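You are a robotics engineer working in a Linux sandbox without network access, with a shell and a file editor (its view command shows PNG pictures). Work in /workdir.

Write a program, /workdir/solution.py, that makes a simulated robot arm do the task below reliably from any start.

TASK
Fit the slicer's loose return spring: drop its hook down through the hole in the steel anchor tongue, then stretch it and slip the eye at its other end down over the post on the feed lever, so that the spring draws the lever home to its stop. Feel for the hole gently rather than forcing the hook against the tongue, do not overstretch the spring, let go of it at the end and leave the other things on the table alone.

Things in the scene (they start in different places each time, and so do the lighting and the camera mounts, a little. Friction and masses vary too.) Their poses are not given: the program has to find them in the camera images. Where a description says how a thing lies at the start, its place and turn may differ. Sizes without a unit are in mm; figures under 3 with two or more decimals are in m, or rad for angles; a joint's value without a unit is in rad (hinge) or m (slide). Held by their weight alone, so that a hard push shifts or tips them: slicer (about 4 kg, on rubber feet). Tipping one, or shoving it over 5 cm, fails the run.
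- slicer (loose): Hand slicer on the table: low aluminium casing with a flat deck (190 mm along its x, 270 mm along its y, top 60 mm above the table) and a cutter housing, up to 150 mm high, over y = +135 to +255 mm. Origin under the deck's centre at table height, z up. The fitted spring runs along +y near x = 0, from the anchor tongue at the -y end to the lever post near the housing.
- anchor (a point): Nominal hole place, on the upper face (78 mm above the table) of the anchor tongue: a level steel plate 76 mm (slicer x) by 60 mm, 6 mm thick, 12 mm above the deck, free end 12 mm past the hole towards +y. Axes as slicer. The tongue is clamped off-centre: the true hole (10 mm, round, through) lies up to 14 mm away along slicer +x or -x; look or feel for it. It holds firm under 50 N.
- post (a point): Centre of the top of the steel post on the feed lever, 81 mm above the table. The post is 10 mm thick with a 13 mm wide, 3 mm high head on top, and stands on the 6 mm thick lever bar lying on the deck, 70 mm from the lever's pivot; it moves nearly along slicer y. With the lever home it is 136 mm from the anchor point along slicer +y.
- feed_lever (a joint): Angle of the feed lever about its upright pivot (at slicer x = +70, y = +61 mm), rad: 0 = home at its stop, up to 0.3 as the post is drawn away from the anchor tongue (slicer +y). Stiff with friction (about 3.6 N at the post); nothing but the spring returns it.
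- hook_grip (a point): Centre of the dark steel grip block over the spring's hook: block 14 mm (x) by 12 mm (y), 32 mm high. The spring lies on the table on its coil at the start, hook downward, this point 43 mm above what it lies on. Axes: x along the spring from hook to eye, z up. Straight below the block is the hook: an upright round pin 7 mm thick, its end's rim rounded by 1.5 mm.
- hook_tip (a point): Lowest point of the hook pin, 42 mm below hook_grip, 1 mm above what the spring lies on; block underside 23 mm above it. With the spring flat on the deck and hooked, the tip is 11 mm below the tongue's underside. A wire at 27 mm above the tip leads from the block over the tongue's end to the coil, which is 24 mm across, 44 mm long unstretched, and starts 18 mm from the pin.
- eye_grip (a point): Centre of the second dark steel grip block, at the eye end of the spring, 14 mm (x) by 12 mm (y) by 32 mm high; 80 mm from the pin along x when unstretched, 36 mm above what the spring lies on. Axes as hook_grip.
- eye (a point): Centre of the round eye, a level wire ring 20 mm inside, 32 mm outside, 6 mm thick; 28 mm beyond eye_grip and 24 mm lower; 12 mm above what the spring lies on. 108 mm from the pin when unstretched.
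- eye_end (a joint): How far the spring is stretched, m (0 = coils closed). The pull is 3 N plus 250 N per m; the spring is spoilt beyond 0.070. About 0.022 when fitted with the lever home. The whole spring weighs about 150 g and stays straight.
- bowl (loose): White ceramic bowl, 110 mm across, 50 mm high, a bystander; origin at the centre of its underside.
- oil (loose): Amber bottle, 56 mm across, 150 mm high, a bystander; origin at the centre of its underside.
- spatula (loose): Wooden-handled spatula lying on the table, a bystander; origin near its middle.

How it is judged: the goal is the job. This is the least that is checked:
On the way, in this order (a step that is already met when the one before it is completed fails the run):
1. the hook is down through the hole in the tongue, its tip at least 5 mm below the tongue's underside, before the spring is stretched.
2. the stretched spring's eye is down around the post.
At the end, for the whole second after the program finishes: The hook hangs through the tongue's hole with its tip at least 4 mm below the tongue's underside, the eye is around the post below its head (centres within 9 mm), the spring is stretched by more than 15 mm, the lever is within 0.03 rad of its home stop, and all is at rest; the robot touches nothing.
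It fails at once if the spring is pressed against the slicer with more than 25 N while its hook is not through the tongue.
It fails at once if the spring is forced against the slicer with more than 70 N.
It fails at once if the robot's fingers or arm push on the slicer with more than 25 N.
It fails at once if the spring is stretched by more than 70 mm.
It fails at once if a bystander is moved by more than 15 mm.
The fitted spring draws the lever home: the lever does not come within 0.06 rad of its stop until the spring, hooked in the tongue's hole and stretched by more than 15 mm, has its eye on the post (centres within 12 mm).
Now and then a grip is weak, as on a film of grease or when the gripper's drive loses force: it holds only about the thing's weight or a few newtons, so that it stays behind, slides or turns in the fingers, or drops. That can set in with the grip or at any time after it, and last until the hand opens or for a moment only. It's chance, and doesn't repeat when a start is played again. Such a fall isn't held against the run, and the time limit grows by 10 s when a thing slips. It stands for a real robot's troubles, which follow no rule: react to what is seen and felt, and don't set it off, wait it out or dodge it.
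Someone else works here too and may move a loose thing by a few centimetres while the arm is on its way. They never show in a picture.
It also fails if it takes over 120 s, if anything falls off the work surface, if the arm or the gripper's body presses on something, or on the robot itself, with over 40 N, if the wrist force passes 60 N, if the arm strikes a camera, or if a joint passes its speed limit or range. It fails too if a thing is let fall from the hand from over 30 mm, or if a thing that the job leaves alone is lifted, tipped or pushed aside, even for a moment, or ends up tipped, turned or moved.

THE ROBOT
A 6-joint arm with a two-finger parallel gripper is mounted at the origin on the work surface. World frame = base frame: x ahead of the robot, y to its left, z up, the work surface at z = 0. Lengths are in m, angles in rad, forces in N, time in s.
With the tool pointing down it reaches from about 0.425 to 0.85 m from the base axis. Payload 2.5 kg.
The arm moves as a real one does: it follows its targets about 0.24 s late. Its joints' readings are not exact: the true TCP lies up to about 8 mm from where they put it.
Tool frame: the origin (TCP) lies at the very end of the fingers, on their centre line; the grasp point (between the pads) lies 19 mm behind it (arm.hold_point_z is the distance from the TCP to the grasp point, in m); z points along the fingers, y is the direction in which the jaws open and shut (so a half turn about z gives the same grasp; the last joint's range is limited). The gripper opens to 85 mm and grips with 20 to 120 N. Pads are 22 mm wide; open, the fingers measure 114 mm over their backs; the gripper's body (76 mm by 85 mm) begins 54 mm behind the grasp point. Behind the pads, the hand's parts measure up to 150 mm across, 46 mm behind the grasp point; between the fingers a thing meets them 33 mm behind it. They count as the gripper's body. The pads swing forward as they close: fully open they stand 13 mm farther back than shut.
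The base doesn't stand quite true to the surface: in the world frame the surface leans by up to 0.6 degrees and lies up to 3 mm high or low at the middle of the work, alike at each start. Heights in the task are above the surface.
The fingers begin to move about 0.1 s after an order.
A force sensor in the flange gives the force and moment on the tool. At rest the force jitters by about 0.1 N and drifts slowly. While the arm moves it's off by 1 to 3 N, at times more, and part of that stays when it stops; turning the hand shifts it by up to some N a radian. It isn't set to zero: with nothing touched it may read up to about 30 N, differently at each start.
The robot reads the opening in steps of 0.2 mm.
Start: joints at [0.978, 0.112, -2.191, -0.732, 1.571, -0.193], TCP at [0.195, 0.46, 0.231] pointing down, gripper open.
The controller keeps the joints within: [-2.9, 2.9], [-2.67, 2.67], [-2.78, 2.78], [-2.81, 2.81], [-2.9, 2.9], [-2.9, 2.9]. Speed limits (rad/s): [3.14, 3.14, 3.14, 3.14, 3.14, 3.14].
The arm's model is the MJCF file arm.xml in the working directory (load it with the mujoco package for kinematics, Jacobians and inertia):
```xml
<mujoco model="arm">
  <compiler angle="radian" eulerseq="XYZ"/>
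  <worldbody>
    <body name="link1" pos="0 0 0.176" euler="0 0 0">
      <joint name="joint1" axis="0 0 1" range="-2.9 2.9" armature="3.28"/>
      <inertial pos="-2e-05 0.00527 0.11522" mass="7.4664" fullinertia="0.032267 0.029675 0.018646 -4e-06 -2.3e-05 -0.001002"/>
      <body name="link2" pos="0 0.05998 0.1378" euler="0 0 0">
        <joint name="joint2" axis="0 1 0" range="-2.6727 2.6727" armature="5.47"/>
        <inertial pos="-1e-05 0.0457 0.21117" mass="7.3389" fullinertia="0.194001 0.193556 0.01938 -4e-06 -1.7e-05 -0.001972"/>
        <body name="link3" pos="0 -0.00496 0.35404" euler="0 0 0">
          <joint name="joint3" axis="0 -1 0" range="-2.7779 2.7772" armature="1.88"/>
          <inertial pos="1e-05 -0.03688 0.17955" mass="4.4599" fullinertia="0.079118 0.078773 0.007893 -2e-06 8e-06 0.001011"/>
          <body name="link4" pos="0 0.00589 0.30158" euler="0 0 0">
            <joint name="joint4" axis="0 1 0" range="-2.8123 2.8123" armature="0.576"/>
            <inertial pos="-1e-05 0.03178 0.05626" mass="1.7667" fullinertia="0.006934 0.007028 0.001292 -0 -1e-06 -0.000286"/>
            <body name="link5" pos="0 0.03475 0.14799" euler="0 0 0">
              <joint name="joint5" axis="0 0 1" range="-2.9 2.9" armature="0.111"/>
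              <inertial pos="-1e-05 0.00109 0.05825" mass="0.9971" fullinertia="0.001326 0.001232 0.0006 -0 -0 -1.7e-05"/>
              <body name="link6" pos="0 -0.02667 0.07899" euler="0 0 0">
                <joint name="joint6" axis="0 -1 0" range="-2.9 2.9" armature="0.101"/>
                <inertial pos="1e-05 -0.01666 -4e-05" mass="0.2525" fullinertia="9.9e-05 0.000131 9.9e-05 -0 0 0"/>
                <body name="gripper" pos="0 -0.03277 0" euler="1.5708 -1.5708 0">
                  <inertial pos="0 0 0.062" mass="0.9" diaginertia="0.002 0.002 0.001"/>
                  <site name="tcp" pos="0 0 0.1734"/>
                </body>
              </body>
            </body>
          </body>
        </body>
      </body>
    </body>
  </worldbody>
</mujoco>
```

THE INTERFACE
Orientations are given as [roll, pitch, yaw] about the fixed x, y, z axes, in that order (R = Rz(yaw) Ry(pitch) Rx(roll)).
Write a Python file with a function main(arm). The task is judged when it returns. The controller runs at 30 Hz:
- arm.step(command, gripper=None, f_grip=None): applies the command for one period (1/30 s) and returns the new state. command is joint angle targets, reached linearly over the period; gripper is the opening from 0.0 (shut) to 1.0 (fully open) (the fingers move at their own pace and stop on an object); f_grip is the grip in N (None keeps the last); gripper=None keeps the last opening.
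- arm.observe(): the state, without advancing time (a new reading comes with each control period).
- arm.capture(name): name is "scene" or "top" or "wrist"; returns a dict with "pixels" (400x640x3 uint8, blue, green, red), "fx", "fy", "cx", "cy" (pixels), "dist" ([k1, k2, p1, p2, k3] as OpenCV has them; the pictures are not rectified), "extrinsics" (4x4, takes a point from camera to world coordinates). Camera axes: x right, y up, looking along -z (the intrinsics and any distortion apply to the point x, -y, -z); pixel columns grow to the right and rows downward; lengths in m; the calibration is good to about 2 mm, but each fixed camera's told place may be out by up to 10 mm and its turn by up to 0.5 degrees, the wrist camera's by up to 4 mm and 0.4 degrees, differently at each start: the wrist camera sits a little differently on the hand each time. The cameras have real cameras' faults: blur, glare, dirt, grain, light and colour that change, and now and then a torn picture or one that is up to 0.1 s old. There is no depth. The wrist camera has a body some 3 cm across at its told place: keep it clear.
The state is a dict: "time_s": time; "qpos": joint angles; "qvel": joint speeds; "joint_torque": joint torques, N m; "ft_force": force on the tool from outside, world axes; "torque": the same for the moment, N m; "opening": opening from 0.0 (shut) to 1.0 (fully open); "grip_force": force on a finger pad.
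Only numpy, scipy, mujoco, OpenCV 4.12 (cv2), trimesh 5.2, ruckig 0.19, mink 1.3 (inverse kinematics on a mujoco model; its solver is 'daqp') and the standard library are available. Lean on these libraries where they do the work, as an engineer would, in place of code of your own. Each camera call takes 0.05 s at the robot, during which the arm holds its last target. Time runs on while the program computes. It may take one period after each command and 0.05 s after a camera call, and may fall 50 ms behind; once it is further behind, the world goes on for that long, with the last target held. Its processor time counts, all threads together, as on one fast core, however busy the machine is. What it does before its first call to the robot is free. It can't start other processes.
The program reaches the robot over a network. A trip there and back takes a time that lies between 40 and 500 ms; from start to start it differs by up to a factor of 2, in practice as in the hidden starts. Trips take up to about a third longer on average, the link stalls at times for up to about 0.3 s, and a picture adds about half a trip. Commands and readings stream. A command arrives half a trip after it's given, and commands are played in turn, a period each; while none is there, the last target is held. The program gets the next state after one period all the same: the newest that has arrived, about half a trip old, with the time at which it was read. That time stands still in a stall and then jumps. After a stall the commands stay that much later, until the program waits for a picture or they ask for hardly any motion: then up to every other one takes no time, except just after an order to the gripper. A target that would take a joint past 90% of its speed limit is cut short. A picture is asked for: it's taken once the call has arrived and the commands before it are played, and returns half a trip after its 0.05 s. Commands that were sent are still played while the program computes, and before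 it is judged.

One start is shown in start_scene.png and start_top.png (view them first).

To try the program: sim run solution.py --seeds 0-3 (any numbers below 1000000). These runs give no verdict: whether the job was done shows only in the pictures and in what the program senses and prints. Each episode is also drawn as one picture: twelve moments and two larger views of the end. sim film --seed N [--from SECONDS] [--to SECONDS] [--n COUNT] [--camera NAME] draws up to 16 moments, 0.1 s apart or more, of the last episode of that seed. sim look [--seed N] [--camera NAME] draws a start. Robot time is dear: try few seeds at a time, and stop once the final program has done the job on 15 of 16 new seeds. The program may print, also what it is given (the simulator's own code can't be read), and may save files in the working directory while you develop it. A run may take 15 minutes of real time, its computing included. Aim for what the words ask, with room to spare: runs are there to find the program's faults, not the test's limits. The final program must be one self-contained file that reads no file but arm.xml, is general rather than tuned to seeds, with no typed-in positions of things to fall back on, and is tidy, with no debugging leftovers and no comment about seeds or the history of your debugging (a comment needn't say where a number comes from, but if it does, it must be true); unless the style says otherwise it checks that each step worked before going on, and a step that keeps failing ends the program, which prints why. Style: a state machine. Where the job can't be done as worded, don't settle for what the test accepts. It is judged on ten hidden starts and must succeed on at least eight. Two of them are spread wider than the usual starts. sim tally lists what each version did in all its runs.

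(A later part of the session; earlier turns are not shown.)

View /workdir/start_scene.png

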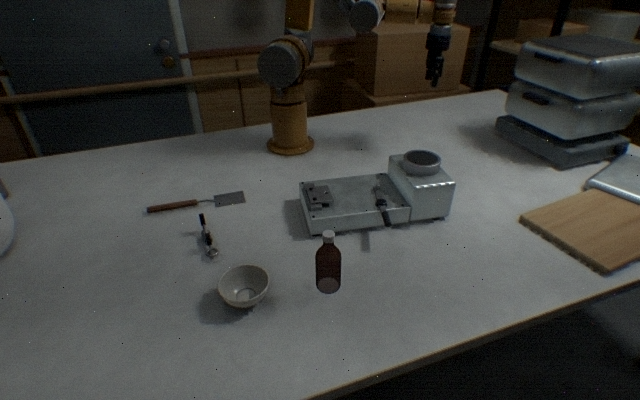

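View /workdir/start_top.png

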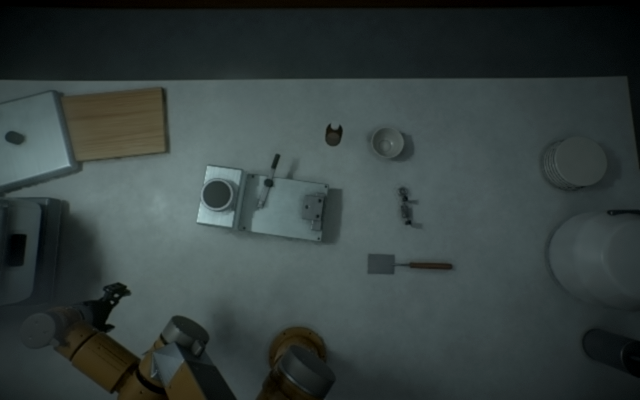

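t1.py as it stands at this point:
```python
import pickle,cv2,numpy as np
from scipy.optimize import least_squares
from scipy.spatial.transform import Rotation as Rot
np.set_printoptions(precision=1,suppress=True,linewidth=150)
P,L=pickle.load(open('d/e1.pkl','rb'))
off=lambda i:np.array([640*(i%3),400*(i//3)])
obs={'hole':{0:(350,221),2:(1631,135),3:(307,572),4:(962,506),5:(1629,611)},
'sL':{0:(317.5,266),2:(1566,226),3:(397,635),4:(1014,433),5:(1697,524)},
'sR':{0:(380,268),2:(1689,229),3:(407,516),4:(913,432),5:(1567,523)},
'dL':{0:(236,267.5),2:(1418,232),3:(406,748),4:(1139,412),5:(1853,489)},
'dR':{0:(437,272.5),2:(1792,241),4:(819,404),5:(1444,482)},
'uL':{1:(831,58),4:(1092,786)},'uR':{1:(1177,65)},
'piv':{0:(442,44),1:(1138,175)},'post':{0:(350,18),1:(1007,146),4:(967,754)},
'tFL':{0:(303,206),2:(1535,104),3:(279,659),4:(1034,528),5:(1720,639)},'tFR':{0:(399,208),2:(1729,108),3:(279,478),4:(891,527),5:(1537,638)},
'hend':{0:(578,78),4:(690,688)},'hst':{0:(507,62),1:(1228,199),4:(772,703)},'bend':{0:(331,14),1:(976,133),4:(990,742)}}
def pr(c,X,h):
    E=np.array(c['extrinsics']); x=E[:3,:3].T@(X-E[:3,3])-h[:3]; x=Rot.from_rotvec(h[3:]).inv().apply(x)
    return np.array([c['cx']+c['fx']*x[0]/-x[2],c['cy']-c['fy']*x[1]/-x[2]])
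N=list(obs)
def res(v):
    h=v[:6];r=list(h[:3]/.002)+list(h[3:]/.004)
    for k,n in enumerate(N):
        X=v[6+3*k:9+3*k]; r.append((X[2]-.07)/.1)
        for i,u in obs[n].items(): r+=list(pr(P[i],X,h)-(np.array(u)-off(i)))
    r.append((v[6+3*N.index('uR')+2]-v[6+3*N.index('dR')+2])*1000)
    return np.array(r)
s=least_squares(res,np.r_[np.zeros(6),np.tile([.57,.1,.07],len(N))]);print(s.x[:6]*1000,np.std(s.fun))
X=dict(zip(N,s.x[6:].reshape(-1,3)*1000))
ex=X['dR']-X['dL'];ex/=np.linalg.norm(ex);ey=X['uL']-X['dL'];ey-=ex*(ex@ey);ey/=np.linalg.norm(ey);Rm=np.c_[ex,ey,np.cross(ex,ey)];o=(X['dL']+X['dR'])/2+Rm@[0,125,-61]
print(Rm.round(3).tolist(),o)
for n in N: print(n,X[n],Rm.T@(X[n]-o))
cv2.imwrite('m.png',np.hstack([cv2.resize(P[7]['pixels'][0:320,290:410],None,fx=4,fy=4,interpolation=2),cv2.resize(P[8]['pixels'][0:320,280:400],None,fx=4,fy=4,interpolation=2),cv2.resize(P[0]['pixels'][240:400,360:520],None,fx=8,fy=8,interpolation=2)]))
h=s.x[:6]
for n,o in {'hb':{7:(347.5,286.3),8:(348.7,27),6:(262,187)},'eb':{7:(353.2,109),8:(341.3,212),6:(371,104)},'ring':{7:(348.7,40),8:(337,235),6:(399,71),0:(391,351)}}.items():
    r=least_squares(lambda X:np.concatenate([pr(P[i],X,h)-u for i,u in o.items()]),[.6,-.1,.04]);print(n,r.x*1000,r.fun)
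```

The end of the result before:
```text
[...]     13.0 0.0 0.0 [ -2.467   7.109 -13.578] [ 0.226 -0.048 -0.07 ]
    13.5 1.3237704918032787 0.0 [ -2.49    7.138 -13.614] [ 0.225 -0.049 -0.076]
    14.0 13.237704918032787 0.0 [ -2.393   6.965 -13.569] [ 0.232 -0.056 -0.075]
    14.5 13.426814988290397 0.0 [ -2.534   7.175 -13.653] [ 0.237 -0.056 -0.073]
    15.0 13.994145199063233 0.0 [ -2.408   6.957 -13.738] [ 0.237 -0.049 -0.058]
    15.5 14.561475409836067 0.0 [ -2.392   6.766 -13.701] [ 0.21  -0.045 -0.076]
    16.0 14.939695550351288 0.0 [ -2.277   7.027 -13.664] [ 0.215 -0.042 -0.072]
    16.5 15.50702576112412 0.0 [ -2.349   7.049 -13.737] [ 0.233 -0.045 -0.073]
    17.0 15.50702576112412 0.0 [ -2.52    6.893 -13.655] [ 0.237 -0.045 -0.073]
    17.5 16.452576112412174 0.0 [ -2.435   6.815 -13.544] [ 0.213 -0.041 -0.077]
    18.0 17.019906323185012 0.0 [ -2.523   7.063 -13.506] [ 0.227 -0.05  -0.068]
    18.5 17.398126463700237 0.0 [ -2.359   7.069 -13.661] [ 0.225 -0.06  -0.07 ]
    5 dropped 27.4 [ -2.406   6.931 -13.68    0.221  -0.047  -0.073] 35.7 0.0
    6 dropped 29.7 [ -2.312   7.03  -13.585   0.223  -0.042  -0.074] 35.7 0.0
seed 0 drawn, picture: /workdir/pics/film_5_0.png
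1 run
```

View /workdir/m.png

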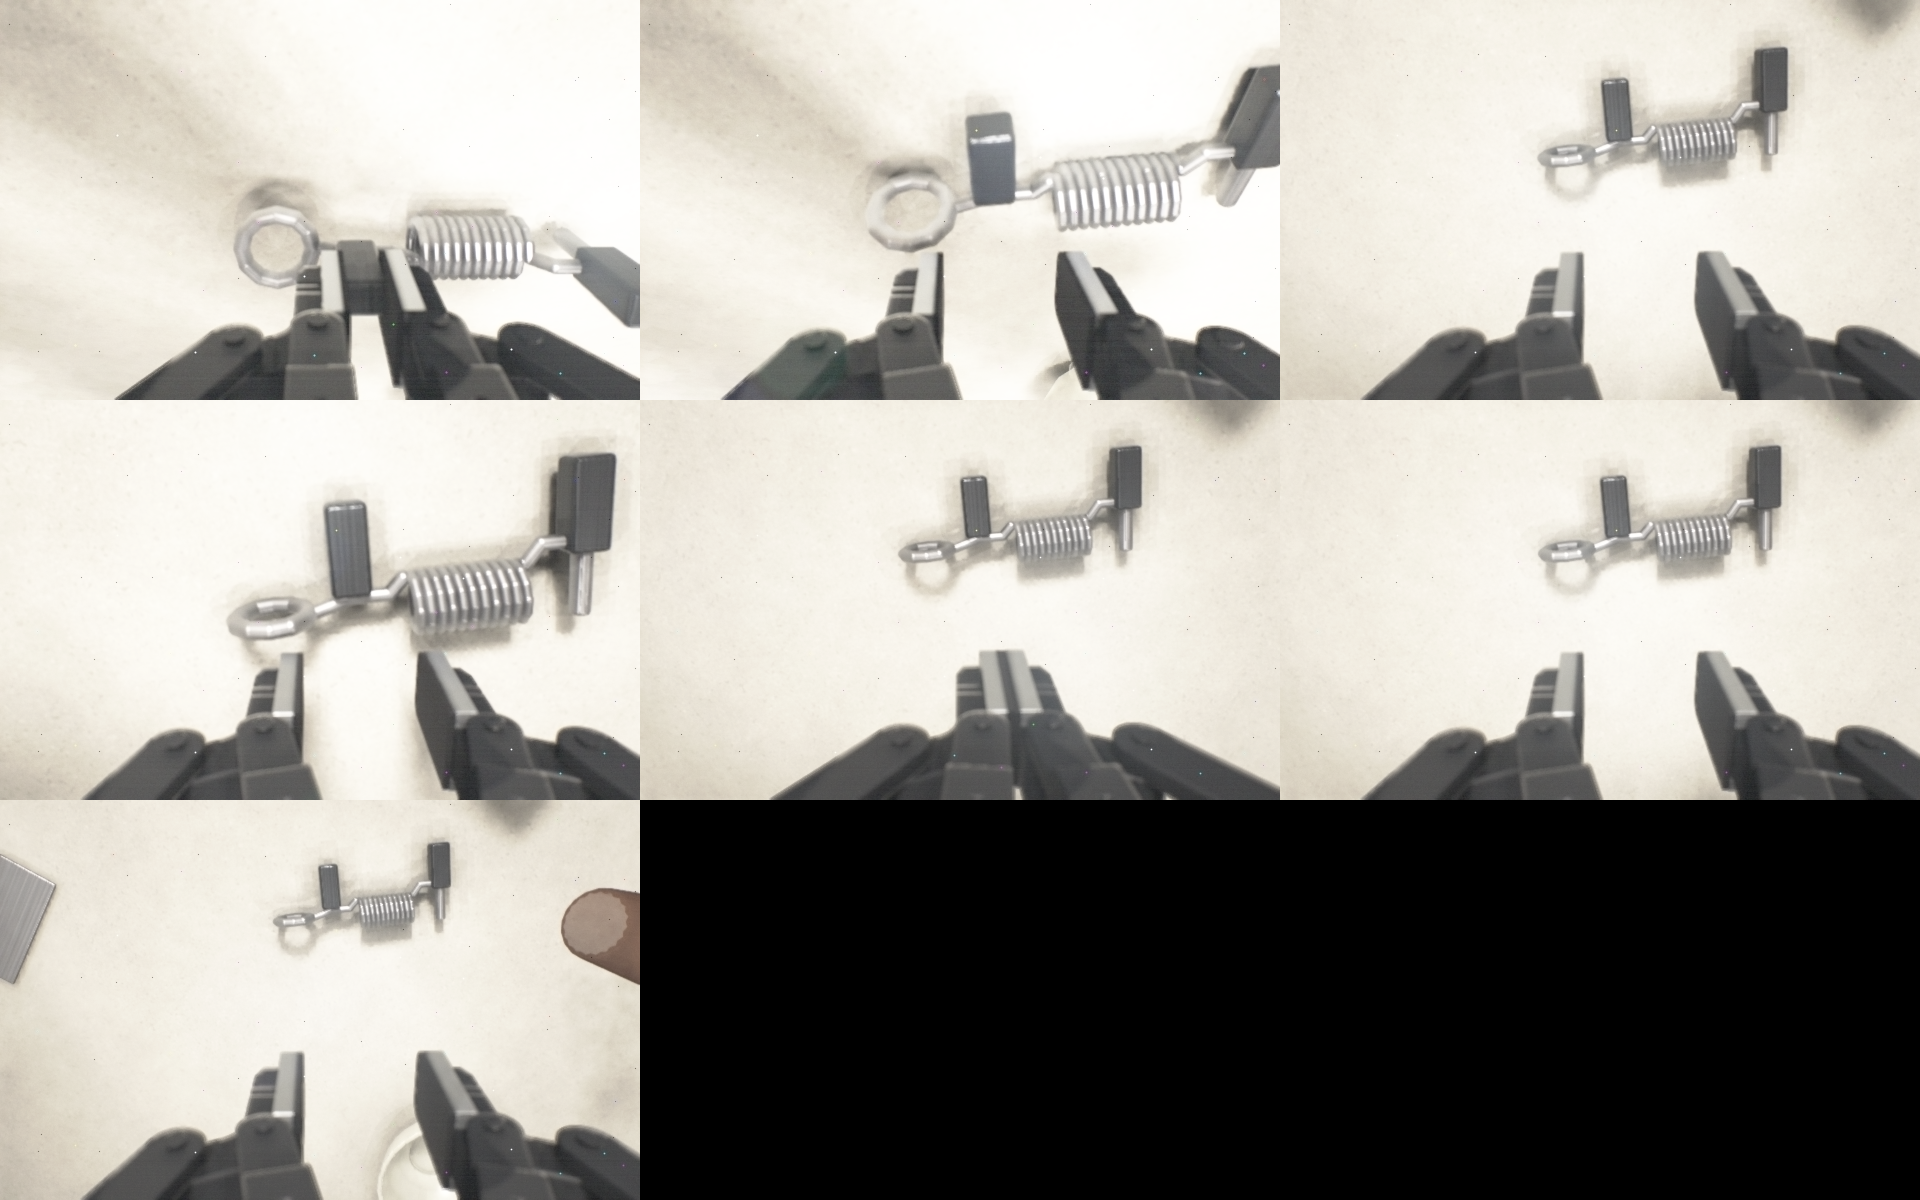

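```bash
cd /workdir; cat > vis.py <<'E'
import cv2
import mujoco
import numpy as np
from scipy.spatial.transform import Rotation

MM = 1e-3
X, Y, Z = np.eye(3)


# ---------------------------------------------------------------- geometry

def frame(position=(0, 0, 0), rotvec=(0, 0, 0)):
    T = np.eye(4)
    T[:3, :3] = Rotation.from_rotvec(rotvec).as_matrix()
    T[:3, 3] = position
    return T


def turn_about(point, rotvec):
    return frame(point, rotvec) @ frame(-np.asarray(point))


def apply(T, points):
    return points @ T[:3, :3].T + T[:3, 3]


def unit(v):
    return v / (np.linalg.norm(v, axis=-1, keepdims=True) + 1e-12)


def heading(v):
    return np.arctan2(v[1], v[0])


def wrap(angle):
    return (angle + np.pi) % (2 * np.pi) - np.pi


def mm(*values):
    return np.array(values, float) * MM


# ---------------------------------------------------------------- edge models
# A model is a table of edge samples. Each is a point on a line swept by a ball; it shows as an
# outline where the line of sight grazes it between the two face normals. Arguments are in mm.

EDGE = np.dtype([("at", float, 3), ("along", float, 3), ("face_a", float, 3), ("face_b", float, 3),
                 ("radius", float), ("dark", bool), ("name", "U12")])


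def samples(name, at, along, face_a, face_b, radius=0.0, dark=False):
    e = np.zeros(len(at), EDGE)
    e["at"], e["along"], e["face_a"], e["face_b"] = at * MM, along, face_a, face_b
    e["radius"], e["dark"], e["name"] = radius * MM, dark, name
    return e


def line(name, start, end, step, face_a, face_b=None, **style):
    start, end = np.array(start, float), np.array(end, float)
    n = max(2, round(np.linalg.norm(end - start) / step))
    at = start + np.outer((np.arange(n) + 0.5) / n, end - start)
    return samples(name, at, unit(end - start), face_a, face_a if face_b is None else face_b, **style)


def rod(name, start, end, step, **style):
    return np.concatenate([line(name, start, end, step, side, **style) for side in (Y, -Y)])


def circle(name, centre, size, n, side=1, face_b=None, **style):
    a = np.arange(n) * 2 * np.pi / n
    out = np.c_[np.cos(a), np.sin(a), 0 * a]
    return samples(name, centre + size * out, np.cross(Z, out), side * out,
                   side * out if face_b is None else face_b, **style)


def stud(name, centre, size, height, n, dark=True):
    return np.concatenate([circle(name, centre + height * Z, size, n, face_b=Z, dark=dark),
                           circle(name, centre, size, n, face_b=-Z, dark=dark)])


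def rectangle(name, x0, x1, y0, y1, z, step):
    return np.concatenate([line(name, (x0, y0, z), (x1, y0, z), step, -Y), line(name, (x0, y1, z), (x1, y1, z), step, Y),
                           line(name, (x0, y0, z), (x0, y1, z), step, -X), line(name, (x1, y0, z), (x1, y1, z), step, X)])


def grip_block(name, centre):
    bevel = 1.2
    half = np.array([7, 6, 16]) - bevel
    edges = []
    for along, a, b in ((X, Y, Z), (Y, Z, X), (Z, X, Y)):
        for face_a, face_b in ((a, b), (a, -b), (-a, b), (-a, -b)):
            middle = centre + half * (face_a + face_b)
            edges.append(line(name, middle - half * along, middle + half * along, 2, face_a, face_b,
                              radius=bevel, dark=True))
    return np.concatenate(edges)


def transformed(T, edges):
    e = edges.copy()
    e["at"] = apply(T, e["at"])
    for field in ("along", "face_a", "face_b"):
        e[field] = e[field] @ T[:3, :3].T
    return e


# Spring frame: origin under the pin on the surface the spring lies on, x towards the eye, z up.
HOOK_TIP, HOOK_GRIP, EYE_GRIP, EYE = mm(0, 0, 1), mm(0, 0, 43), mm(80, 0, 36), mm(108, 0, 12)
BLOCK_HALF = mm(7, 6, 16)
# Slicer frame, as in the task.
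DECK_Z, TONGUE_Z = 60 * MM, 78 * MM
ANCHOR, PIVOT, POST_HOME = mm(0, -75, 78), mm(70, 61, 0), mm(0, 61, 81)


class Spring:
    """Pose of the hook end, and joints = [stretch]."""
    HOOK_END = np.concatenate([
        grip_block("hook block", HOOK_GRIP / MM),
        rod("pin", (0, 0, 3), (0, 0, 26), 2, radius=3.5),
        rod("wire", (8, 0, 28), (14, 0, 28), 2, radius=2.2)])
    COIL = rod("coil", (19, 0, 12), (61, 0, 12), 2, radius=11.7)
    EYE_END = np.concatenate([
        grip_block("eye block", EYE_GRIP / MM),
        circle("ring", EYE / MM, 12.75, 30, radius=3),
        circle("ring", EYE / MM, 12.75, 24, side=-1, radius=3)])

    def __init__(self, pose, joints=(0.0,)):
        self.pose, self.joints, self.seen = pose, np.array(joints, float), {}

    def eye_end(self):
        return self.pose @ frame(self.joints[0] * X)

    def edges(self):
        coil = self.COIL.copy()
        coil["at"][:, 0] += self.joints[0] * (coil["at"][:, 0] - 18 * MM) / (44 * MM)
        return np.concatenate([transformed(self.pose, self.HOOK_END), transformed(self.pose, coil),
                               transformed(self.eye_end(), self.EYE_END)])

    def solids(self):
        coil = mm(40, 0, 12) + self.joints[0] / 2 * X
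        return [(self.pose @ frame(HOOK_GRIP), BLOCK_HALF - 1.5 * MM),
                (self.eye_end() @ frame(EYE_GRIP), BLOCK_HALF - 1.5 * MM),
                (self.pose @ frame(coil), mm(22, 8, 8) + self.joints[0] / 2 * X)]


class Slicer:
    """Pose, and joints = [tongue offset, lever angle]."""
    BODY = np.concatenate([
        rectangle("deck", -94, 94, -134, 126, 60, 8),
        *[stud("deck screw", np.array([x, y, 60]), 4, 1, 14) for x in (-85, 85) for y in (-125, 116)],
        stud("pivot", np.array([70, 61, 66]), 13, 4, 32)])
    TONGUE = np.concatenate([
        rectangle("tongue", -38, 38, -123, -63, 78, 4),
        circle("hole", ANCHOR / MM, 5, 24),
        *[stud("screw", np.array([x, -112.5, 78]), 5.5, 4, 20) for x in (-25, 25)]])
    LEVER = np.concatenate([
        line("bar", (-12, 52, 66), (54, 52, 66), 3, -Y), line("bar", (-12, 70, 66), (54, 70, 66), 3, Y),
        rod("handle", (124, 61, 66), (170, 61, 66), 4, radius=9, dark=True),
        circle("post", POST_HOME / MM, 6.5, 24)])

    def __init__(self, pose, joints=(0.0, 0.0)):
        self.pose, self.joints, self.seen = pose, np.array(joints, float), {}

    def tongue(self):
        return self.pose @ frame(self.joints[0] * X)

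    def lever(self):
        return self.pose @ turn_about(PIVOT, -self.joints[1] * Z)

    def hole(self):
        return apply(self.tongue(), ANCHOR)

    def post(self):
        return apply(self.lever(), POST_HOME)

    def edges(self):
        return np.concatenate([transformed(self.pose, self.BODY), transformed(self.tongue(), self.TONGUE),
                               transformed(self.lever(), self.LEVER)])

    def solids(self):
        return []


# ---------------------------------------------------------------- pictures

class View:
    """One picture with its camera, and the boxes that block its sight."""

    def __init__(self, shot, blockers=()):
        self.colour = np.asarray(shot["pixels"])
        self.K = np.array([[shot["fx"], 0, shot["cx"]], [0, shot["fy"], shot["cy"]], [0, 0, 1.0]])
        self.dist = np.array(shot["dist"], float)
        self.camera = np.array(shot["extrinsics"]) @ np.diag([1, -1, -1, 1.0])
        self.blockers = list(blockers)
        grey = cv2.medianBlur(cv2.cvtColor(self.colour, cv2.COLOR_BGR2GRAY), 3).astype(np.float32)
        self.light = np.log(cv2.GaussianBlur(grey, (0, 0), 0.7) + 0.25 * np.percentile(grey, 70) + 1)
        self.slope = np.dstack([cv2.Sobel(self.light, -1, 1, 0), cv2.Sobel(self.light, -1, 0, 1)]) / 8

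    def project(self, points):
        p = apply(np.linalg.inv(self.camera), points)
        xy = p[..., :2] / np.maximum(p[..., 2:], 1e-3)
        x, y = xy[..., 0], xy[..., 1]
        r2 = np.minimum(x * x + y * y, 2.0)
        k1, k2, p1, p2, k3 = self.dist
        gain = 1 + r2 * (k1 + r2 * (k2 + r2 * k3))
        bent = np.stack([x * gain + 2 * p1 * x * y + p2 * (r2 + 2 * x * x),
                         y * gain + 2 * p2 * x * y + p1 * (r2 + 2 * y * y)], -1)
        return bent * np.diag(self.K)[:2] + self.K[:2, 2]

    def shows(self, points, solids=()):
        """Which points are inside the picture with no box in front of them."""
        uv = self.project(points)
        ok = np.all((uv > 3) & (uv < np.array(self.light.shape[::-1]) - 4), axis=-1)
        for pose, half in [*self.blockers, *solids]:
            inverse = np.linalg.inv(pose)
            eye = apply(inverse, self.camera[:3, 3])
            ray = apply(inverse, points) - eye + 1e-12
            a, b = (-half - eye) / ray, (half - eye) / ray
            enter, leave = np.minimum(a, b).max(-1), np.maximum(a, b).min(-1)
            ok &= (enter > leave) | (enter > 1)
        return ok

    def outline(self, thing):
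        """The thing's edge samples, their offsets to the outline, their image normals, and which show."""
        e = thing.edges()
        out = unit(np.cross(e["along"], self.camera[:3, 3] - e["at"]))
        out[np.sum(out * (e["face_a"] + e["face_b"]), 1) < 0] *= -1
        grazed = np.minimum(np.sum(out * e["face_a"], 1), np.sum(out * e["face_b"], 1)) > -0.02
        offset = out * e["radius"][:, None]
        points = e["at"] + offset
        uv = self.project(points)
        normal = unit(self.project(points + MM * e["along"]) - uv)[:, ::-1] * (1, -1)
        normal[np.sum(normal * (self.project(points + MM * out) - uv), 1) < 0] *= -1
        return e, offset, uv, normal, grazed & self.shows(points, thing.solids())

    def edge_strength(self, uv, normal, dark, shifts):
        """Strength, 0 to 1, of an edge across each normal, at each shift along it (pixels)."""
        at = (uv[:, None] + shifts[None, :, None] * normal[:, None]).astype(np.float32)
        slope = cv2.remap(self.slope, at, None, cv2.INTER_CUBIC)
        across = np.sum(slope * normal[:, None], -1)
        size = np.linalg.norm(slope, axis=-1) + 1e-6
        signed = np.where(dark[:, None], np.maximum(across, 0), np.abs(across))
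        signed = signed * (signed / size) ** 2
        return signed / (signed + 0.025)

    def score(self, thing, names):
        e, _, uv, normal, shown = self.outline(thing)
        use = shown & np.isin(e["name"], names)
        if not use.any():
            return 0.0
        strength = self.edge_strength(uv[use], normal[use], e["dark"][use], np.array([-1.0, 0.0, 1.0]))
        return strength.mean(1).sum() / (use.sum() + 5)

    def from_above(self, image, centre, cells, cell, z):
        """The image as a map of the level plane at height z: rows run along y, columns along x."""
        ticks = (np.arange(2 * cells + 1) - cells) * cell
        gx, gy = np.meshgrid(centre[0] + ticks, centre[1] + ticks)
        points = np.dstack([gx, gy, np.full_like(gx, z)])
        level = cv2.remap(image, self.project(points).astype(np.float32), None, cv2.INTER_LINEAR,
                          borderMode=cv2.BORDER_REPLICATE)
        return level, self.shows(points[::3, ::3]).repeat(3, 0).repeat(3, 1)[:len(ticks), :len(ticks)]


def fit(view, thing, spread, centre, reaches=(9, 6, 4, 3, 2, 2)):
    """Move a thing's model onto the picture's edges.

    spread: how far it may be off, along and about its own axes at the point centre, and in its joints.
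    The result's `seen` tells for each feature the share of its samples that lie on an edge."""
    spread = np.array(spread, float)

    def moved(p):
        p = p * spread
        return type(thing)(thing.pose @ frame(p[:3]) @ turn_about(centre, p[3:6]), thing.joints + p[6:])

    p = np.zeros(len(spread))
    for reach in reaches:
        e, offset, uv, normal, shown = view.outline(moved(p))
        if shown.sum() < 20:
            break
        offset, uv, normal = offset[shown], uv[shown], normal[shown]
        shifts = np.arange(-reach - 0.25, reach + 0.3, 0.25)
        strength = view.edge_strength(uv, normal, e["dark"][shown], shifts)
        inner = strength[:, 1:-1]
        peaks = inner * ((inner >= strength[:, :-2]) & (inner >= strength[:, 2:]))
        best = np.argmax(peaks * np.exp(-0.5 * (shifts[1:-1] / reach) ** 2), 1)
        gap, weight = shifts[1:-1][best], peaks[np.arange(len(best)), best] ** 2
        J = np.column_stack([np.sum((view.project(moved(p + d).edges()["at"][shown] + offset) - uv) * normal, 1) / 0.01
                             for d in 0.01 * np.eye(len(p))])
        step = np.zeros(len(p))
        for _ in range(6):
            w = 0.5 * weight / (1 + ((gap - J @ step) / (0.35 * reach)) ** 2)
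            step = np.linalg.solve(J.T @ (w[:, None] * J) + np.eye(len(p)), J.T @ (w * gap) - p)
        p += step
    return assess(view, moved(p))


def assess(view, thing):
    e, _, uv, normal, shown = view.outline(thing)
    strength = view.edge_strength(uv, normal, e["dark"], np.arange(-2, 2.1, 0.5))
    on_edge = (strength.max(1) > 0.3) & (np.abs(strength.argmax(1) - 4) < 4)
    thing.seen = {name: on_edge[shown & (e["name"] == name)].sum() / max(8, (shown & (e["name"] == name)).sum())
                  for name in np.unique(e["name"]).tolist()}
    thing.seen["all"] = on_edge[shown].sum() / max(80, shown.sum())
    return thing


def search(view, edges, dark_points, floor, centre, radius, cell, yaws, count=1):
    """Best places of a model that lies on a level floor, its origin within radius of centre."""
    points = np.vstack([edges["at"], dark_points])
    double = 2 * np.arctan2(edges["along"][:, 1], edges["along"][:, 0])
    is_edge = np.arange(len(points)) < len(edges)
    layer = np.round(points[:, 2] / (8 * cell))
    half = int(np.linalg.norm(points[:, :2], axis=1).max() / cell) + 2
    cells = int(radius / cell)
    size = 2 * (cells + half) + 1
    fast = cv2.getOptimalDFTSize(size)
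    spectra = {}
    for k in np.unique(layer):
        level, shown = view.from_above(view.light, centre, cells + half, cell, floor + points[layer == k, 2].mean())
        slope = (cv2.Sobel(level, -1, 1, 0) + 1j * cv2.Sobel(level, -1, 0, 1)) / 8
        direction = -slope ** 2 / (np.abs(slope) ** 2 + 0.03 ** 2) * shown
        box = np.ones((int(45 * MM / cell) | 1,) * 2, np.uint8)
        darkness = np.clip(cv2.morphologyEx(level, cv2.MORPH_BLACKHAT, box) / 0.6, 0, 1) * shown
        spectra[k] = [fft.fft2(ndimage.gaussian_filter(m, 0.7).astype(np.complex64), (fast, fast)) for m in (direction, darkness)]
    scores = []
    for yaw in yaws:
        col, row = np.round(apply(frame(rotvec=yaw * Z), points)[:, :2] / cell).astype(int).T + half
        value = np.r_[np.exp(1j * (double + 2 * yaw)), np.ones(len(dark_points))]
        total = 0
        for k, pair in spectra.items():
            for spectrum, use in zip(pair, (is_edge & (layer == k), ~is_edge & (layer == k))):
                if use.any():
                    stamp = np.zeros((fast, fast), np.complex64)
                    np.add.at(stamp, (row[use], col[use]), value[use])
                    total = total + spectrum * fft.fft2(stamp).conj()
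        scores.append(fft.ifft2(total).real[:2 * cells + 1, :2 * cells + 1] / len(points))
    scores = np.array(scores)
    found = []
    for _ in range(count):
        k, row, col = np.unravel_index(scores.argmax(), scores.shape)
        found.append((scores[k, row, col], frame([centre[0] + (col - cells) * cell, centre[1] + (row - cells) * cell, floor], yaws[k] * Z)))
        near = np.abs(wrap(yaws - yaws[k])) < 0.5
        scores[near, max(0, row - 8):row + 9, max(0, col - 8):col + 9] = -1
    return found


def finger_boxes(tool, opening):
    """Boxes round the fingers and their linkage, which hide part of the wrist picture."""
    gap, back = 42.5 * opening, 13 * opening ** 3
    boxes = []
    for side in (-1, 1):
        boxes.append((tool @ frame(mm(0, side * (gap + 7), -20 - back)), mm(14, 10, 21)))
        boxes.append((tool @ frame(mm(0, side * (gap + 30), -62 - back)), mm(21, 33, 32)))
    return boxes
E
sed -i 's/^from scipy.spatial/from scipy import fft, ndimage\nfrom scipy.spatial/' vis.py
cat > dbg.py <<'E'
import pickle,cv2,numpy as np,time
np.set_printoptions(precision=2,suppress=True,linewidth=170)
def draw(v,things,s=2,crop=None,mask=True):
    im=cv2.resize(v.colour,None,fx=s,fy=s,interpolation=cv2.INTER_CUBIC)
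    for t in things:
        e,_,uv,n,sh=v.outline(t)
        for p in uv[sh]: cv2.circle(im,tuple(np.round(((p+.5)*s-.5)*4).astype(int).tolist()),4,(0,0,255),-1,cv2.LINE_AA,2)
    if crop: im=im[crop[1]*s:crop[3]*s,crop[0]*s:crop[2]*s]
    return im
def sheet(ims,n=2,f='m.png'):
    ims=list(ims)
    while len(ims)%n: ims.append(ims[0]*0)
    cv2.imwrite(f,np.vstack([np.hstack(ims[i:i+n]) for i in range(0,len(ims),n)]))
def sn(t): return ' '.join(f'{k}:{v:.2f}' for k,v in t.seen.items())
E
cat > t2.py <<'E'
from vis import *; from dbg import *
def V(c): return View(c,finger_boxes(c['T'],c['s']['opening']))
P1=pickle.load(open('d/e1.pkl','rb'))[0];P3=pickle.load(open('d/e3.pkl','rb'))[0];P4=pickle.load(open('d/e4.pkl','rb'))[0]
S=Slicer(frame([.5786,.1147,.0065],-.287*Z),(.0088,.235)); ims=[]
for c in [P1[1],P1[2],P1[3],P3[0]]:
    v=V(c);t=time.time();s=fit(v,S,[.005]*3+[.01,.01,.02,.003,.03],mm(0,0,70));print(time.time()-t,s.hole()*1e3,s.post()*1e3,s.joints*[1e3,1],sn(s));ims.append(draw(v,[s]))
sheet(ims)
ims=[]
G=Spring(frame([.6672,-.0925,.0055],np.arctan2(-40.1,-99.6)*Z))
for c in [P1[7],P1[8],P3[2],P3[3]]:
    v=V(c);s=fit(v,G,[.005]*3+[.05,.02,.05,1e-5],mm(60,0,20));print(s.pose[:3,3]*1e3,np.degrees(Rotation.from_matrix(s.pose[:3,:3]).as_euler('xyz')),sn(s));ims.append(draw(v,[s],3,(240,0,640,320)))
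for c in [P4[2],P4[3]]:
    v=V(c);best=[]
    for roll in (1.7,-1.7):
        R=frame(mm(0,0,14))@frame(rotvec=roll*X)@frame(mm(-60,0,-12)); e=transformed(R,Spring(np.eye(4)).edges()); e=e[(abs(e['along'][:,2])<.5)]
        dk=apply(R,np.array([p+z*MM*Z for p in (HOOK_GRIP,EYE_GRIP) for z in range(-12,13,1)]))
        t=time.time();f=search(v,e,dk,.006,(.56,-.2),.08,.002,np.arange(0,6.28,.1))[0];print(time.time()-t,f[0]);best.append((f[0],f[1]@R))
    s=fit(v,Spring(max(best,key=lambda b:b[0])[1]),[.005]*3+[.2,.1,.1,1e-5],mm(60,0,20),(12,9,6,4,3,2,2));print(s.pose[:3,3]*1e3,np.degrees(Rotation.from_matrix(s.pose[:3,:3]).as_euler('xyz')),sn(s));ims.append(draw(v,[s],3,(220,0,620,320)))
sheet(ims,2,'m2.png')
E
python t2.py
```

View /workdir/m.png

View /workdir/m2.png

```text
0.028688669204711914 [564.17  38.81  77.62] [600.47 185.92  82.78] [8.   0.22] bar:0.73 deck:0.52 deck screw:0.40 handle:0.57 hole:0.33 pivot:0.12 post:0.79 screw:0.00 tongue:0.88 all:0.55
0.02718043327331543 [563.93  38.44  82.9 ] [598.71 186.92  85.76] [9.7  0.23] bar:0.00 deck:0.68 deck screw:0.62 handle:0.00 hole:0.71 pivot:0.00 post:0.00 screw:1.00 tongue:0.72 all:0.75
0.02610921859741211 [562.62  41.5   84.1 ] [599.51 189.39  87.27] [8.24 0.23] bar:0.00 deck:0.68 deck screw:1.00 handle:0.00 hole:0.54 pivot:0.00 post:0.00 screw:0.98 tongue:0.72 all:0.77
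0.032454490661621094 [563.21  42.16  85.67] [599.68 189.81  88.63] [8.02 0.23] bar:0.86 deck:0.56 deck screw:0.88 handle:0.00 hole:1.00 pivot:0.69 post:0.50 screw:1.00 tongue:0.96 all:0.79
[669.64 -91.82   2.46] [   0.62   -0.68 -157.81] coil:0.67 eye block:0.60 hook block:0.73 pin:0.20 ring:0.69 wire:0.38 all:0.63
[664.37 -94.58   1.47] [   1.18   -1.42 -158.33] coil:0.93 eye block:0.90 hook block:1.00 pin:0.00 ring:0.72 wire:0.75 all:0.90
[670.35 -95.39   3.56] [   2.05    1.6  -157.61] coil:0.81 eye block:0.77 hook block:0.67 pin:0.68 ring:0.48 wire:0.25 all:0.66
[670.32 -95.08   4.7 ] [   3.57    1.45 -157.33] coil:1.00 eye block:0.69 hook block:0.00 pin:1.00 ring:0.48 wire:0.00 all:0.74
0.09560489654541016 0.5332521
0.09467339515686035 0.3835885
[ 631.58 -164.14   20.22] [  96.57    0.16 -152.56] coil:0.31 eye block:1.00 hook block:0.81 pin:0.54 ring:0.39 wire:0.62 all:0.66
0.0875539779663086 0.46093592
0.0874333381652832 0.3581964
[ 632.51 -163.32   17.19] [  91.71    0.45 -151.97] coil:0.10 eye block:1.00 hook block:0.54 pin:0.96 ring:0.47 wire:0.25 all:0.65
```

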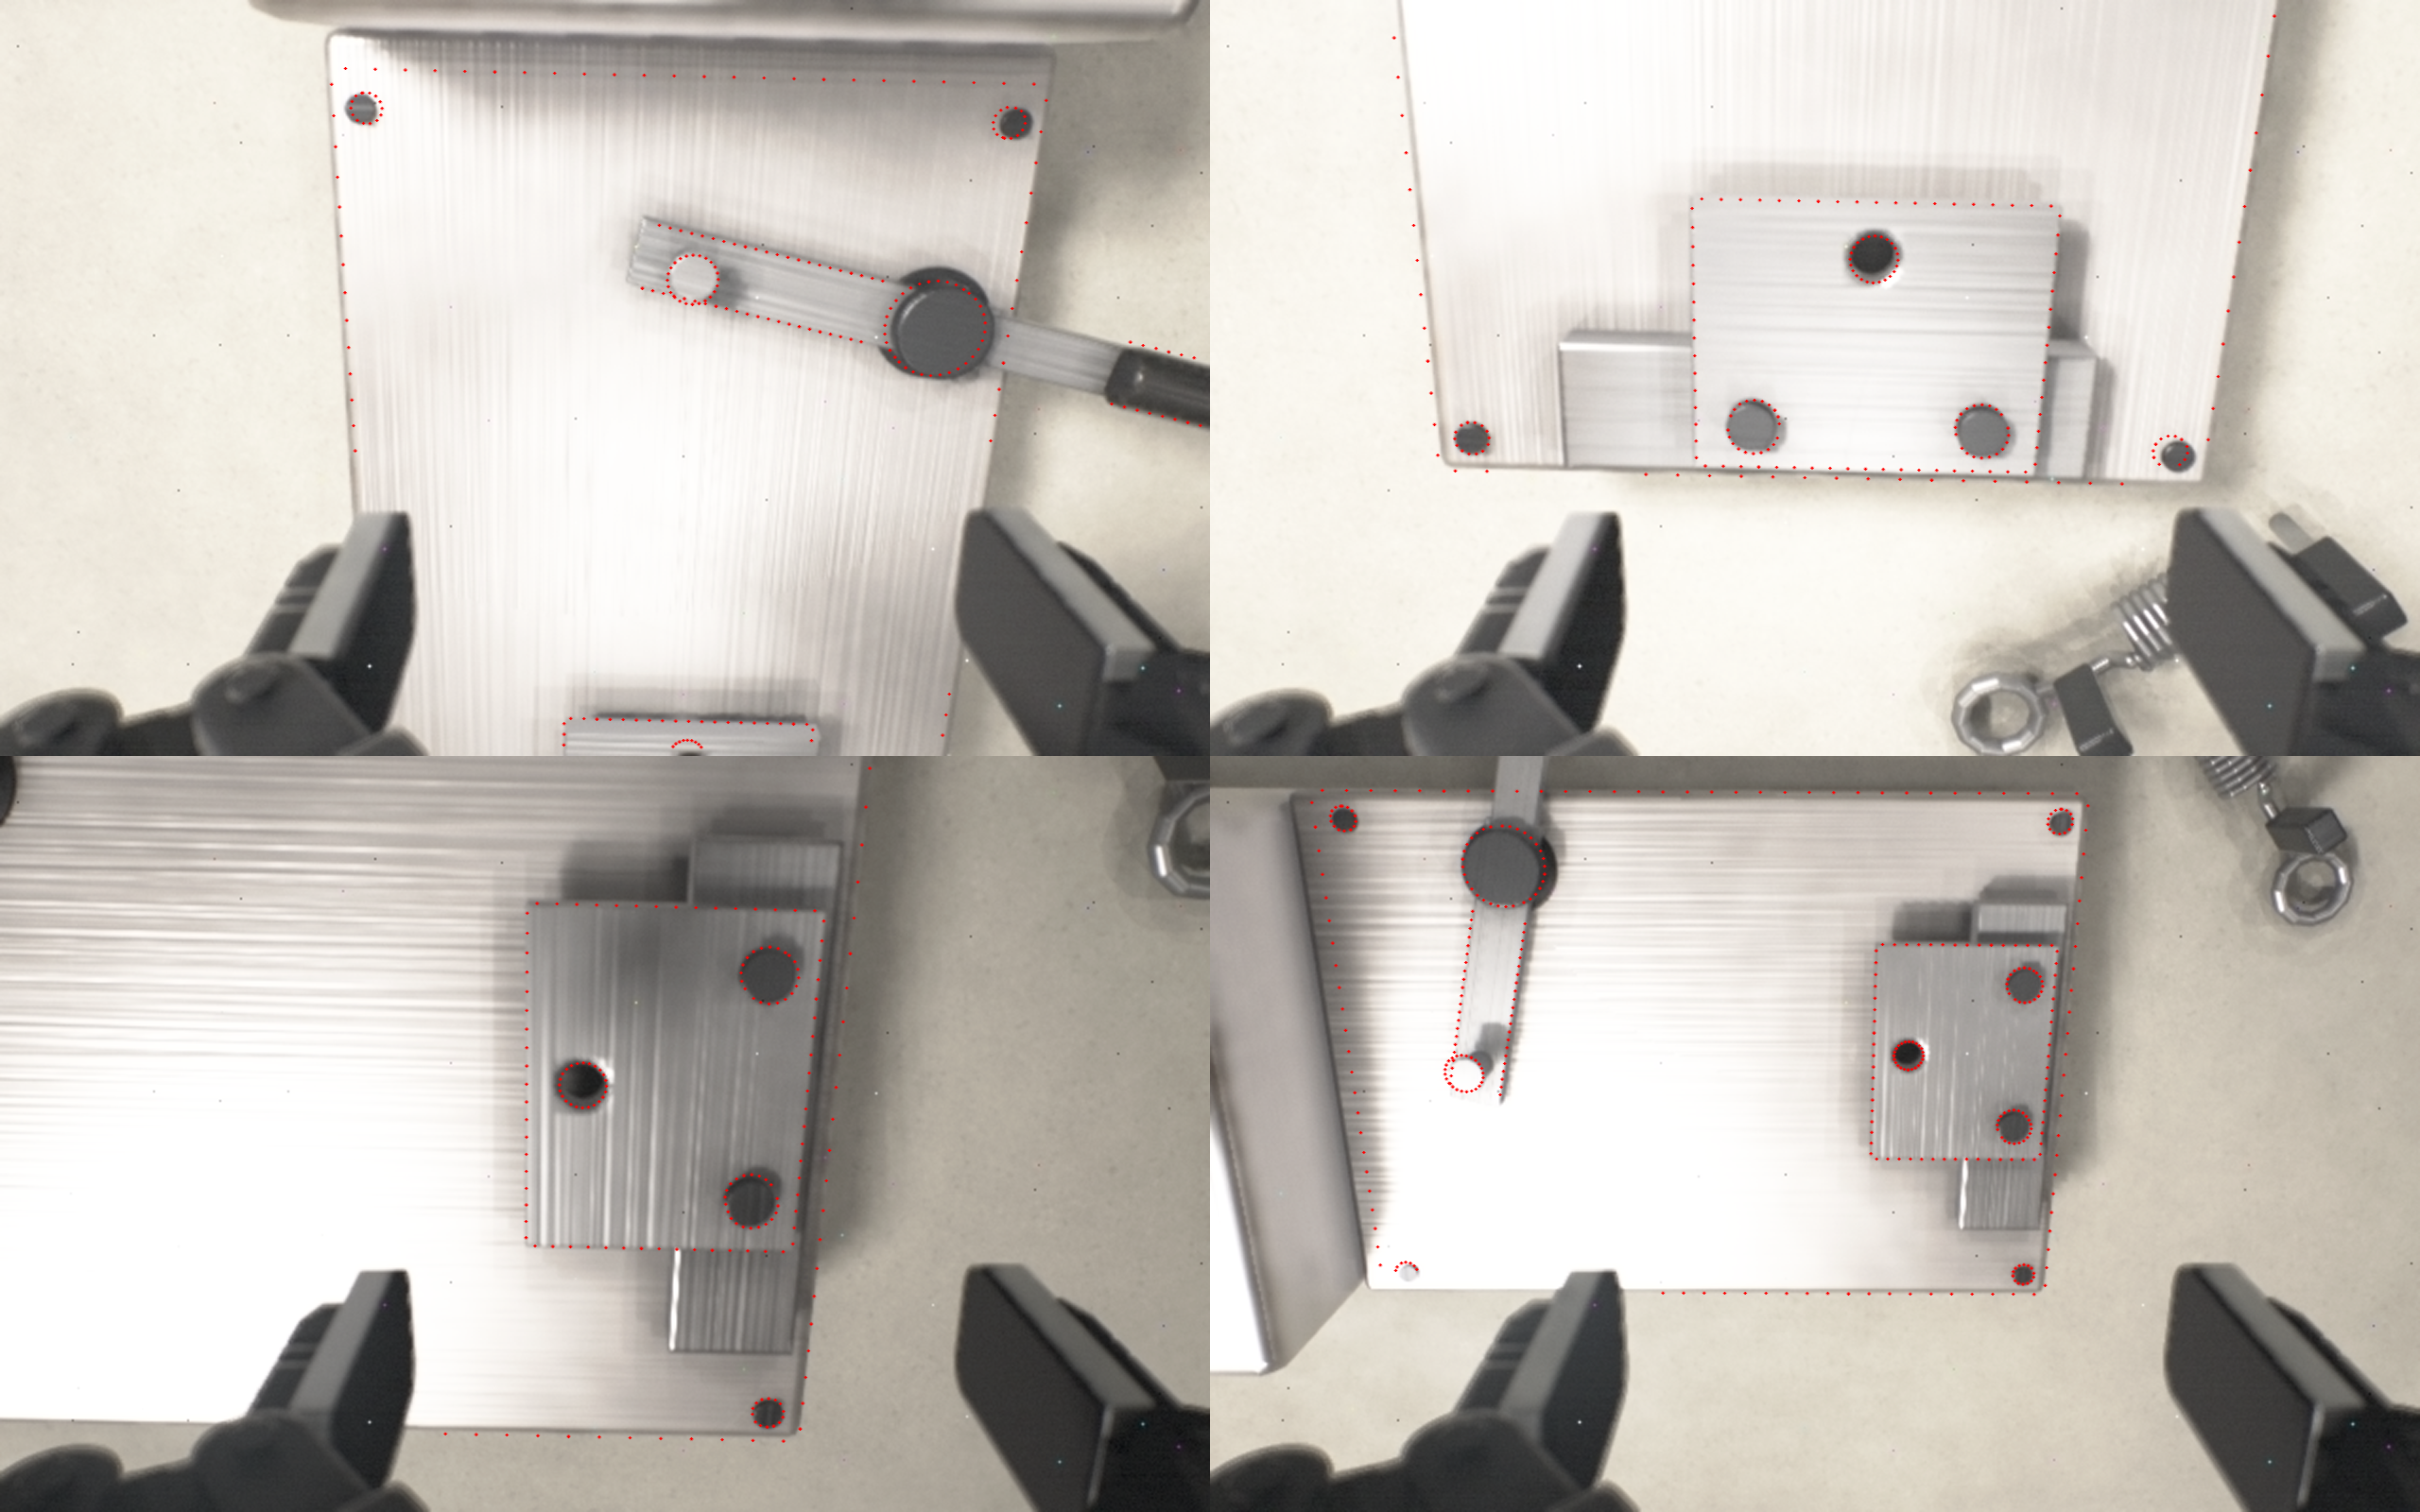

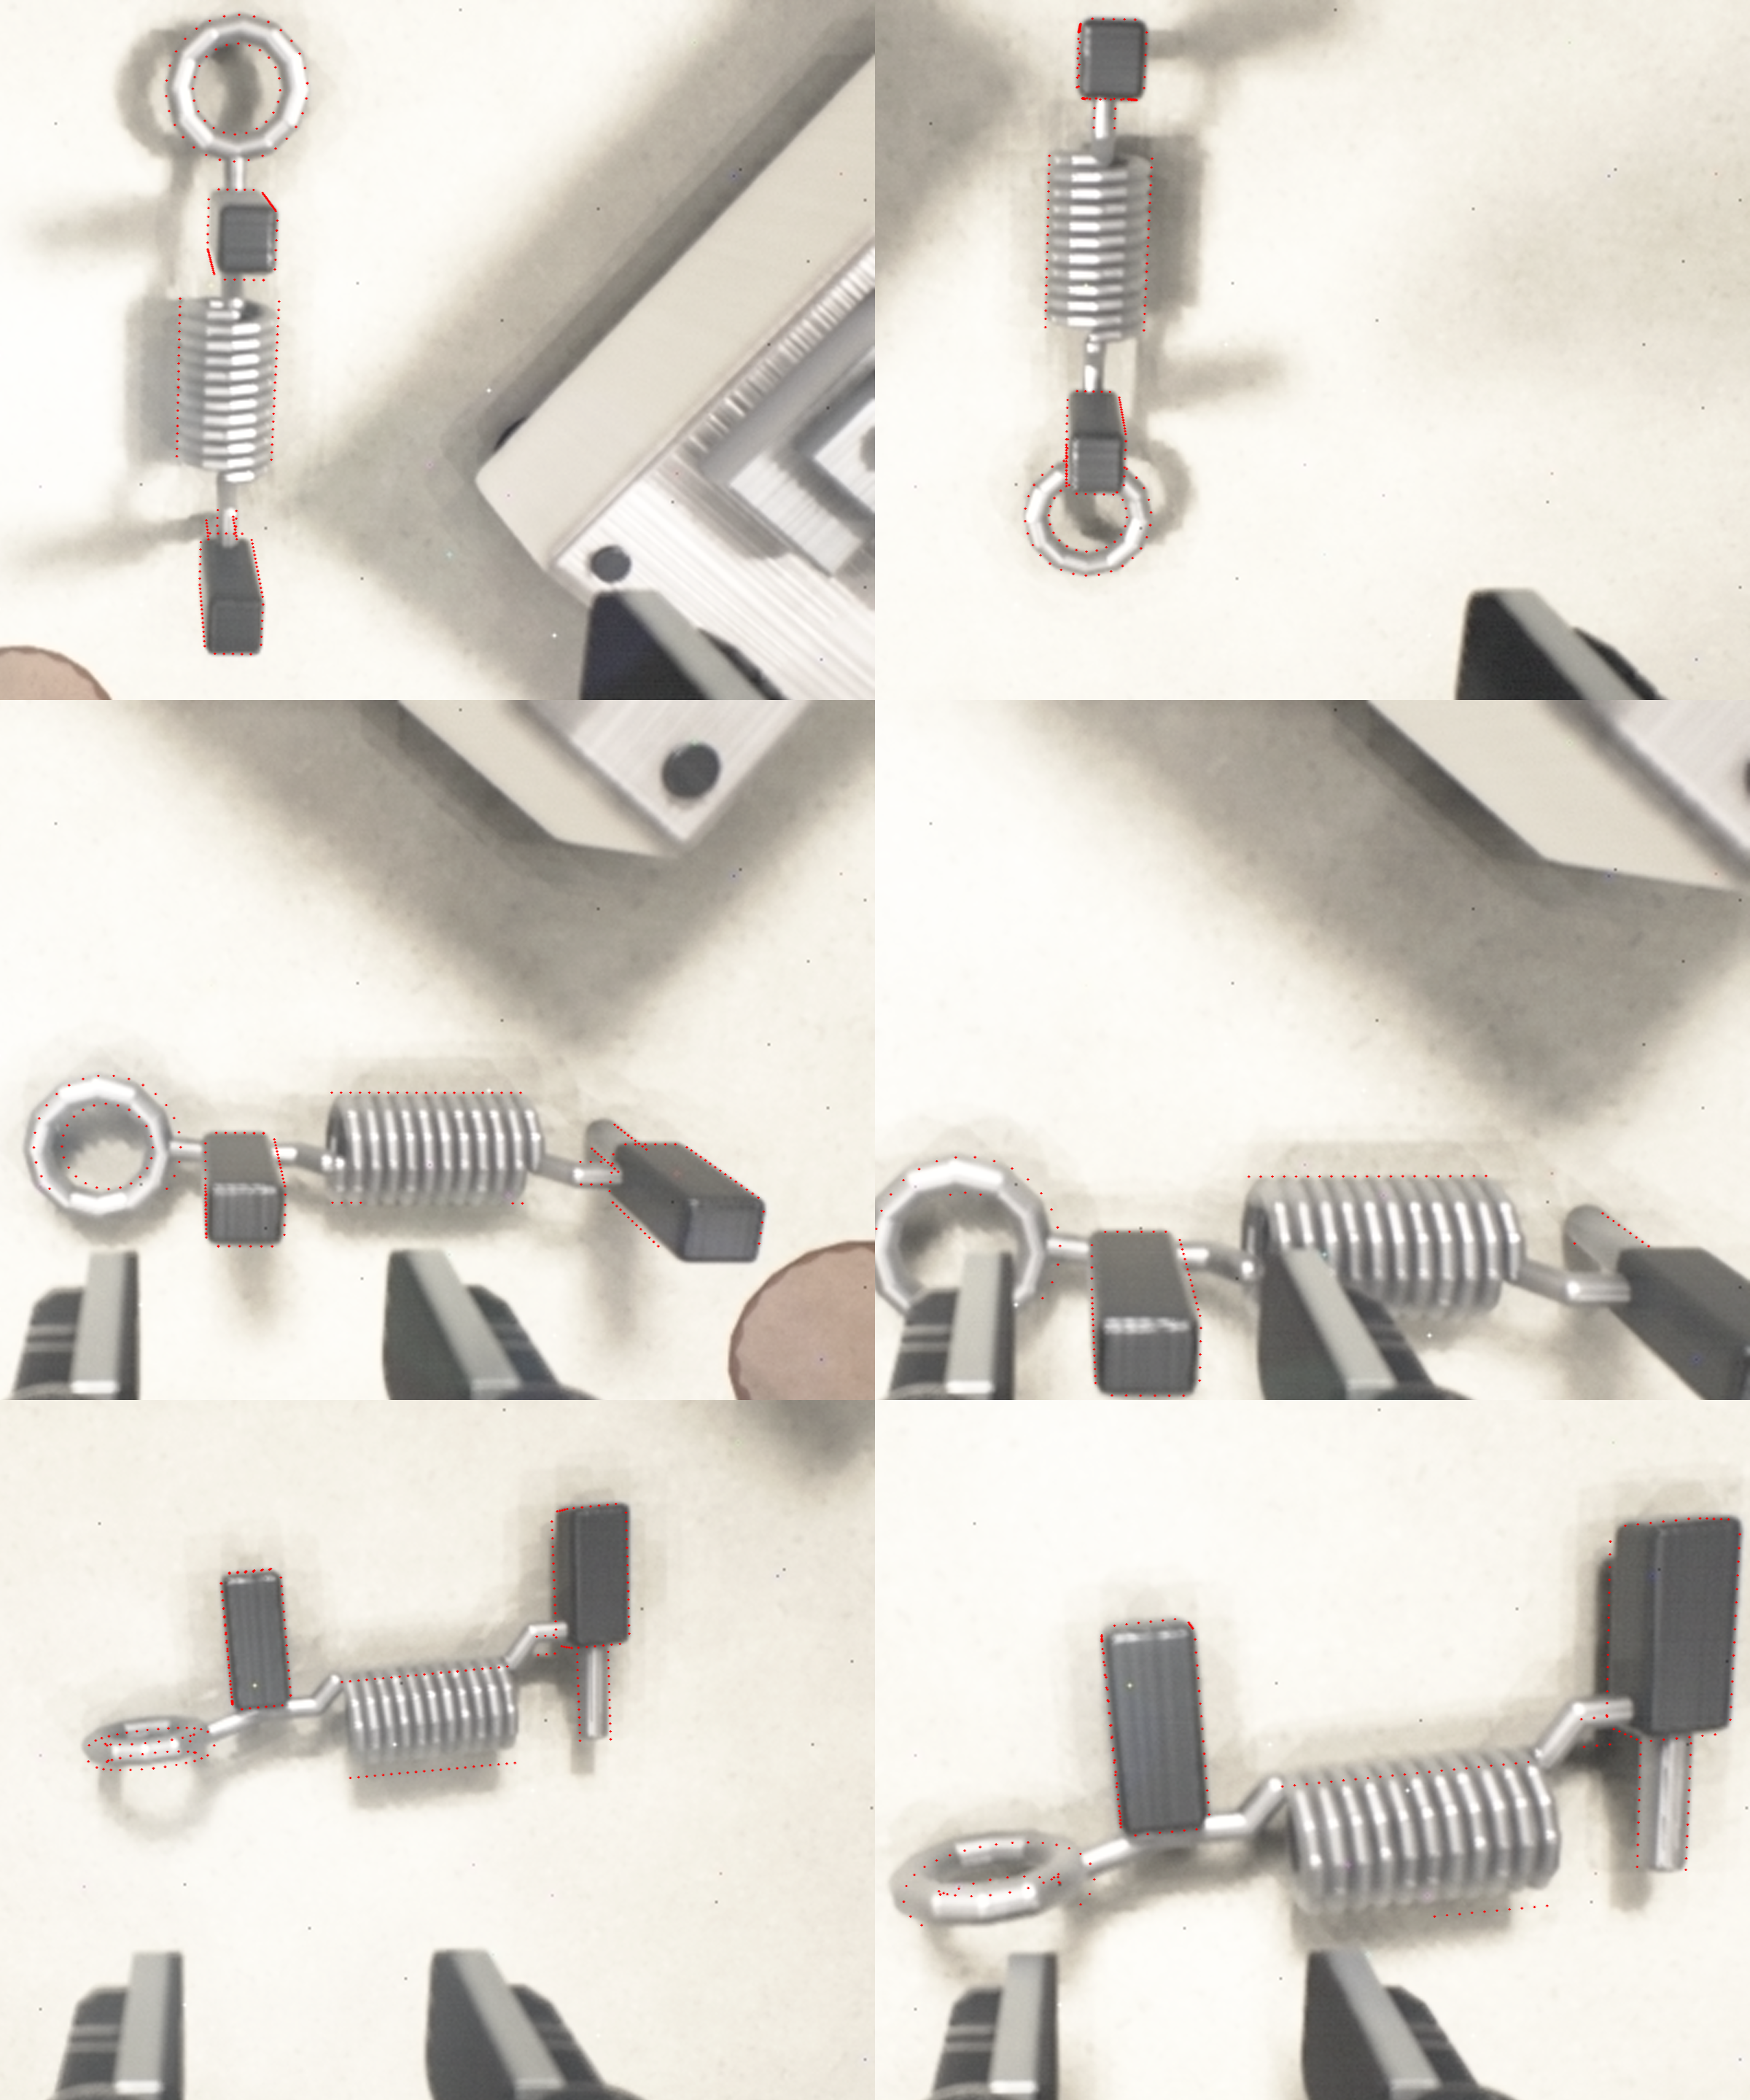

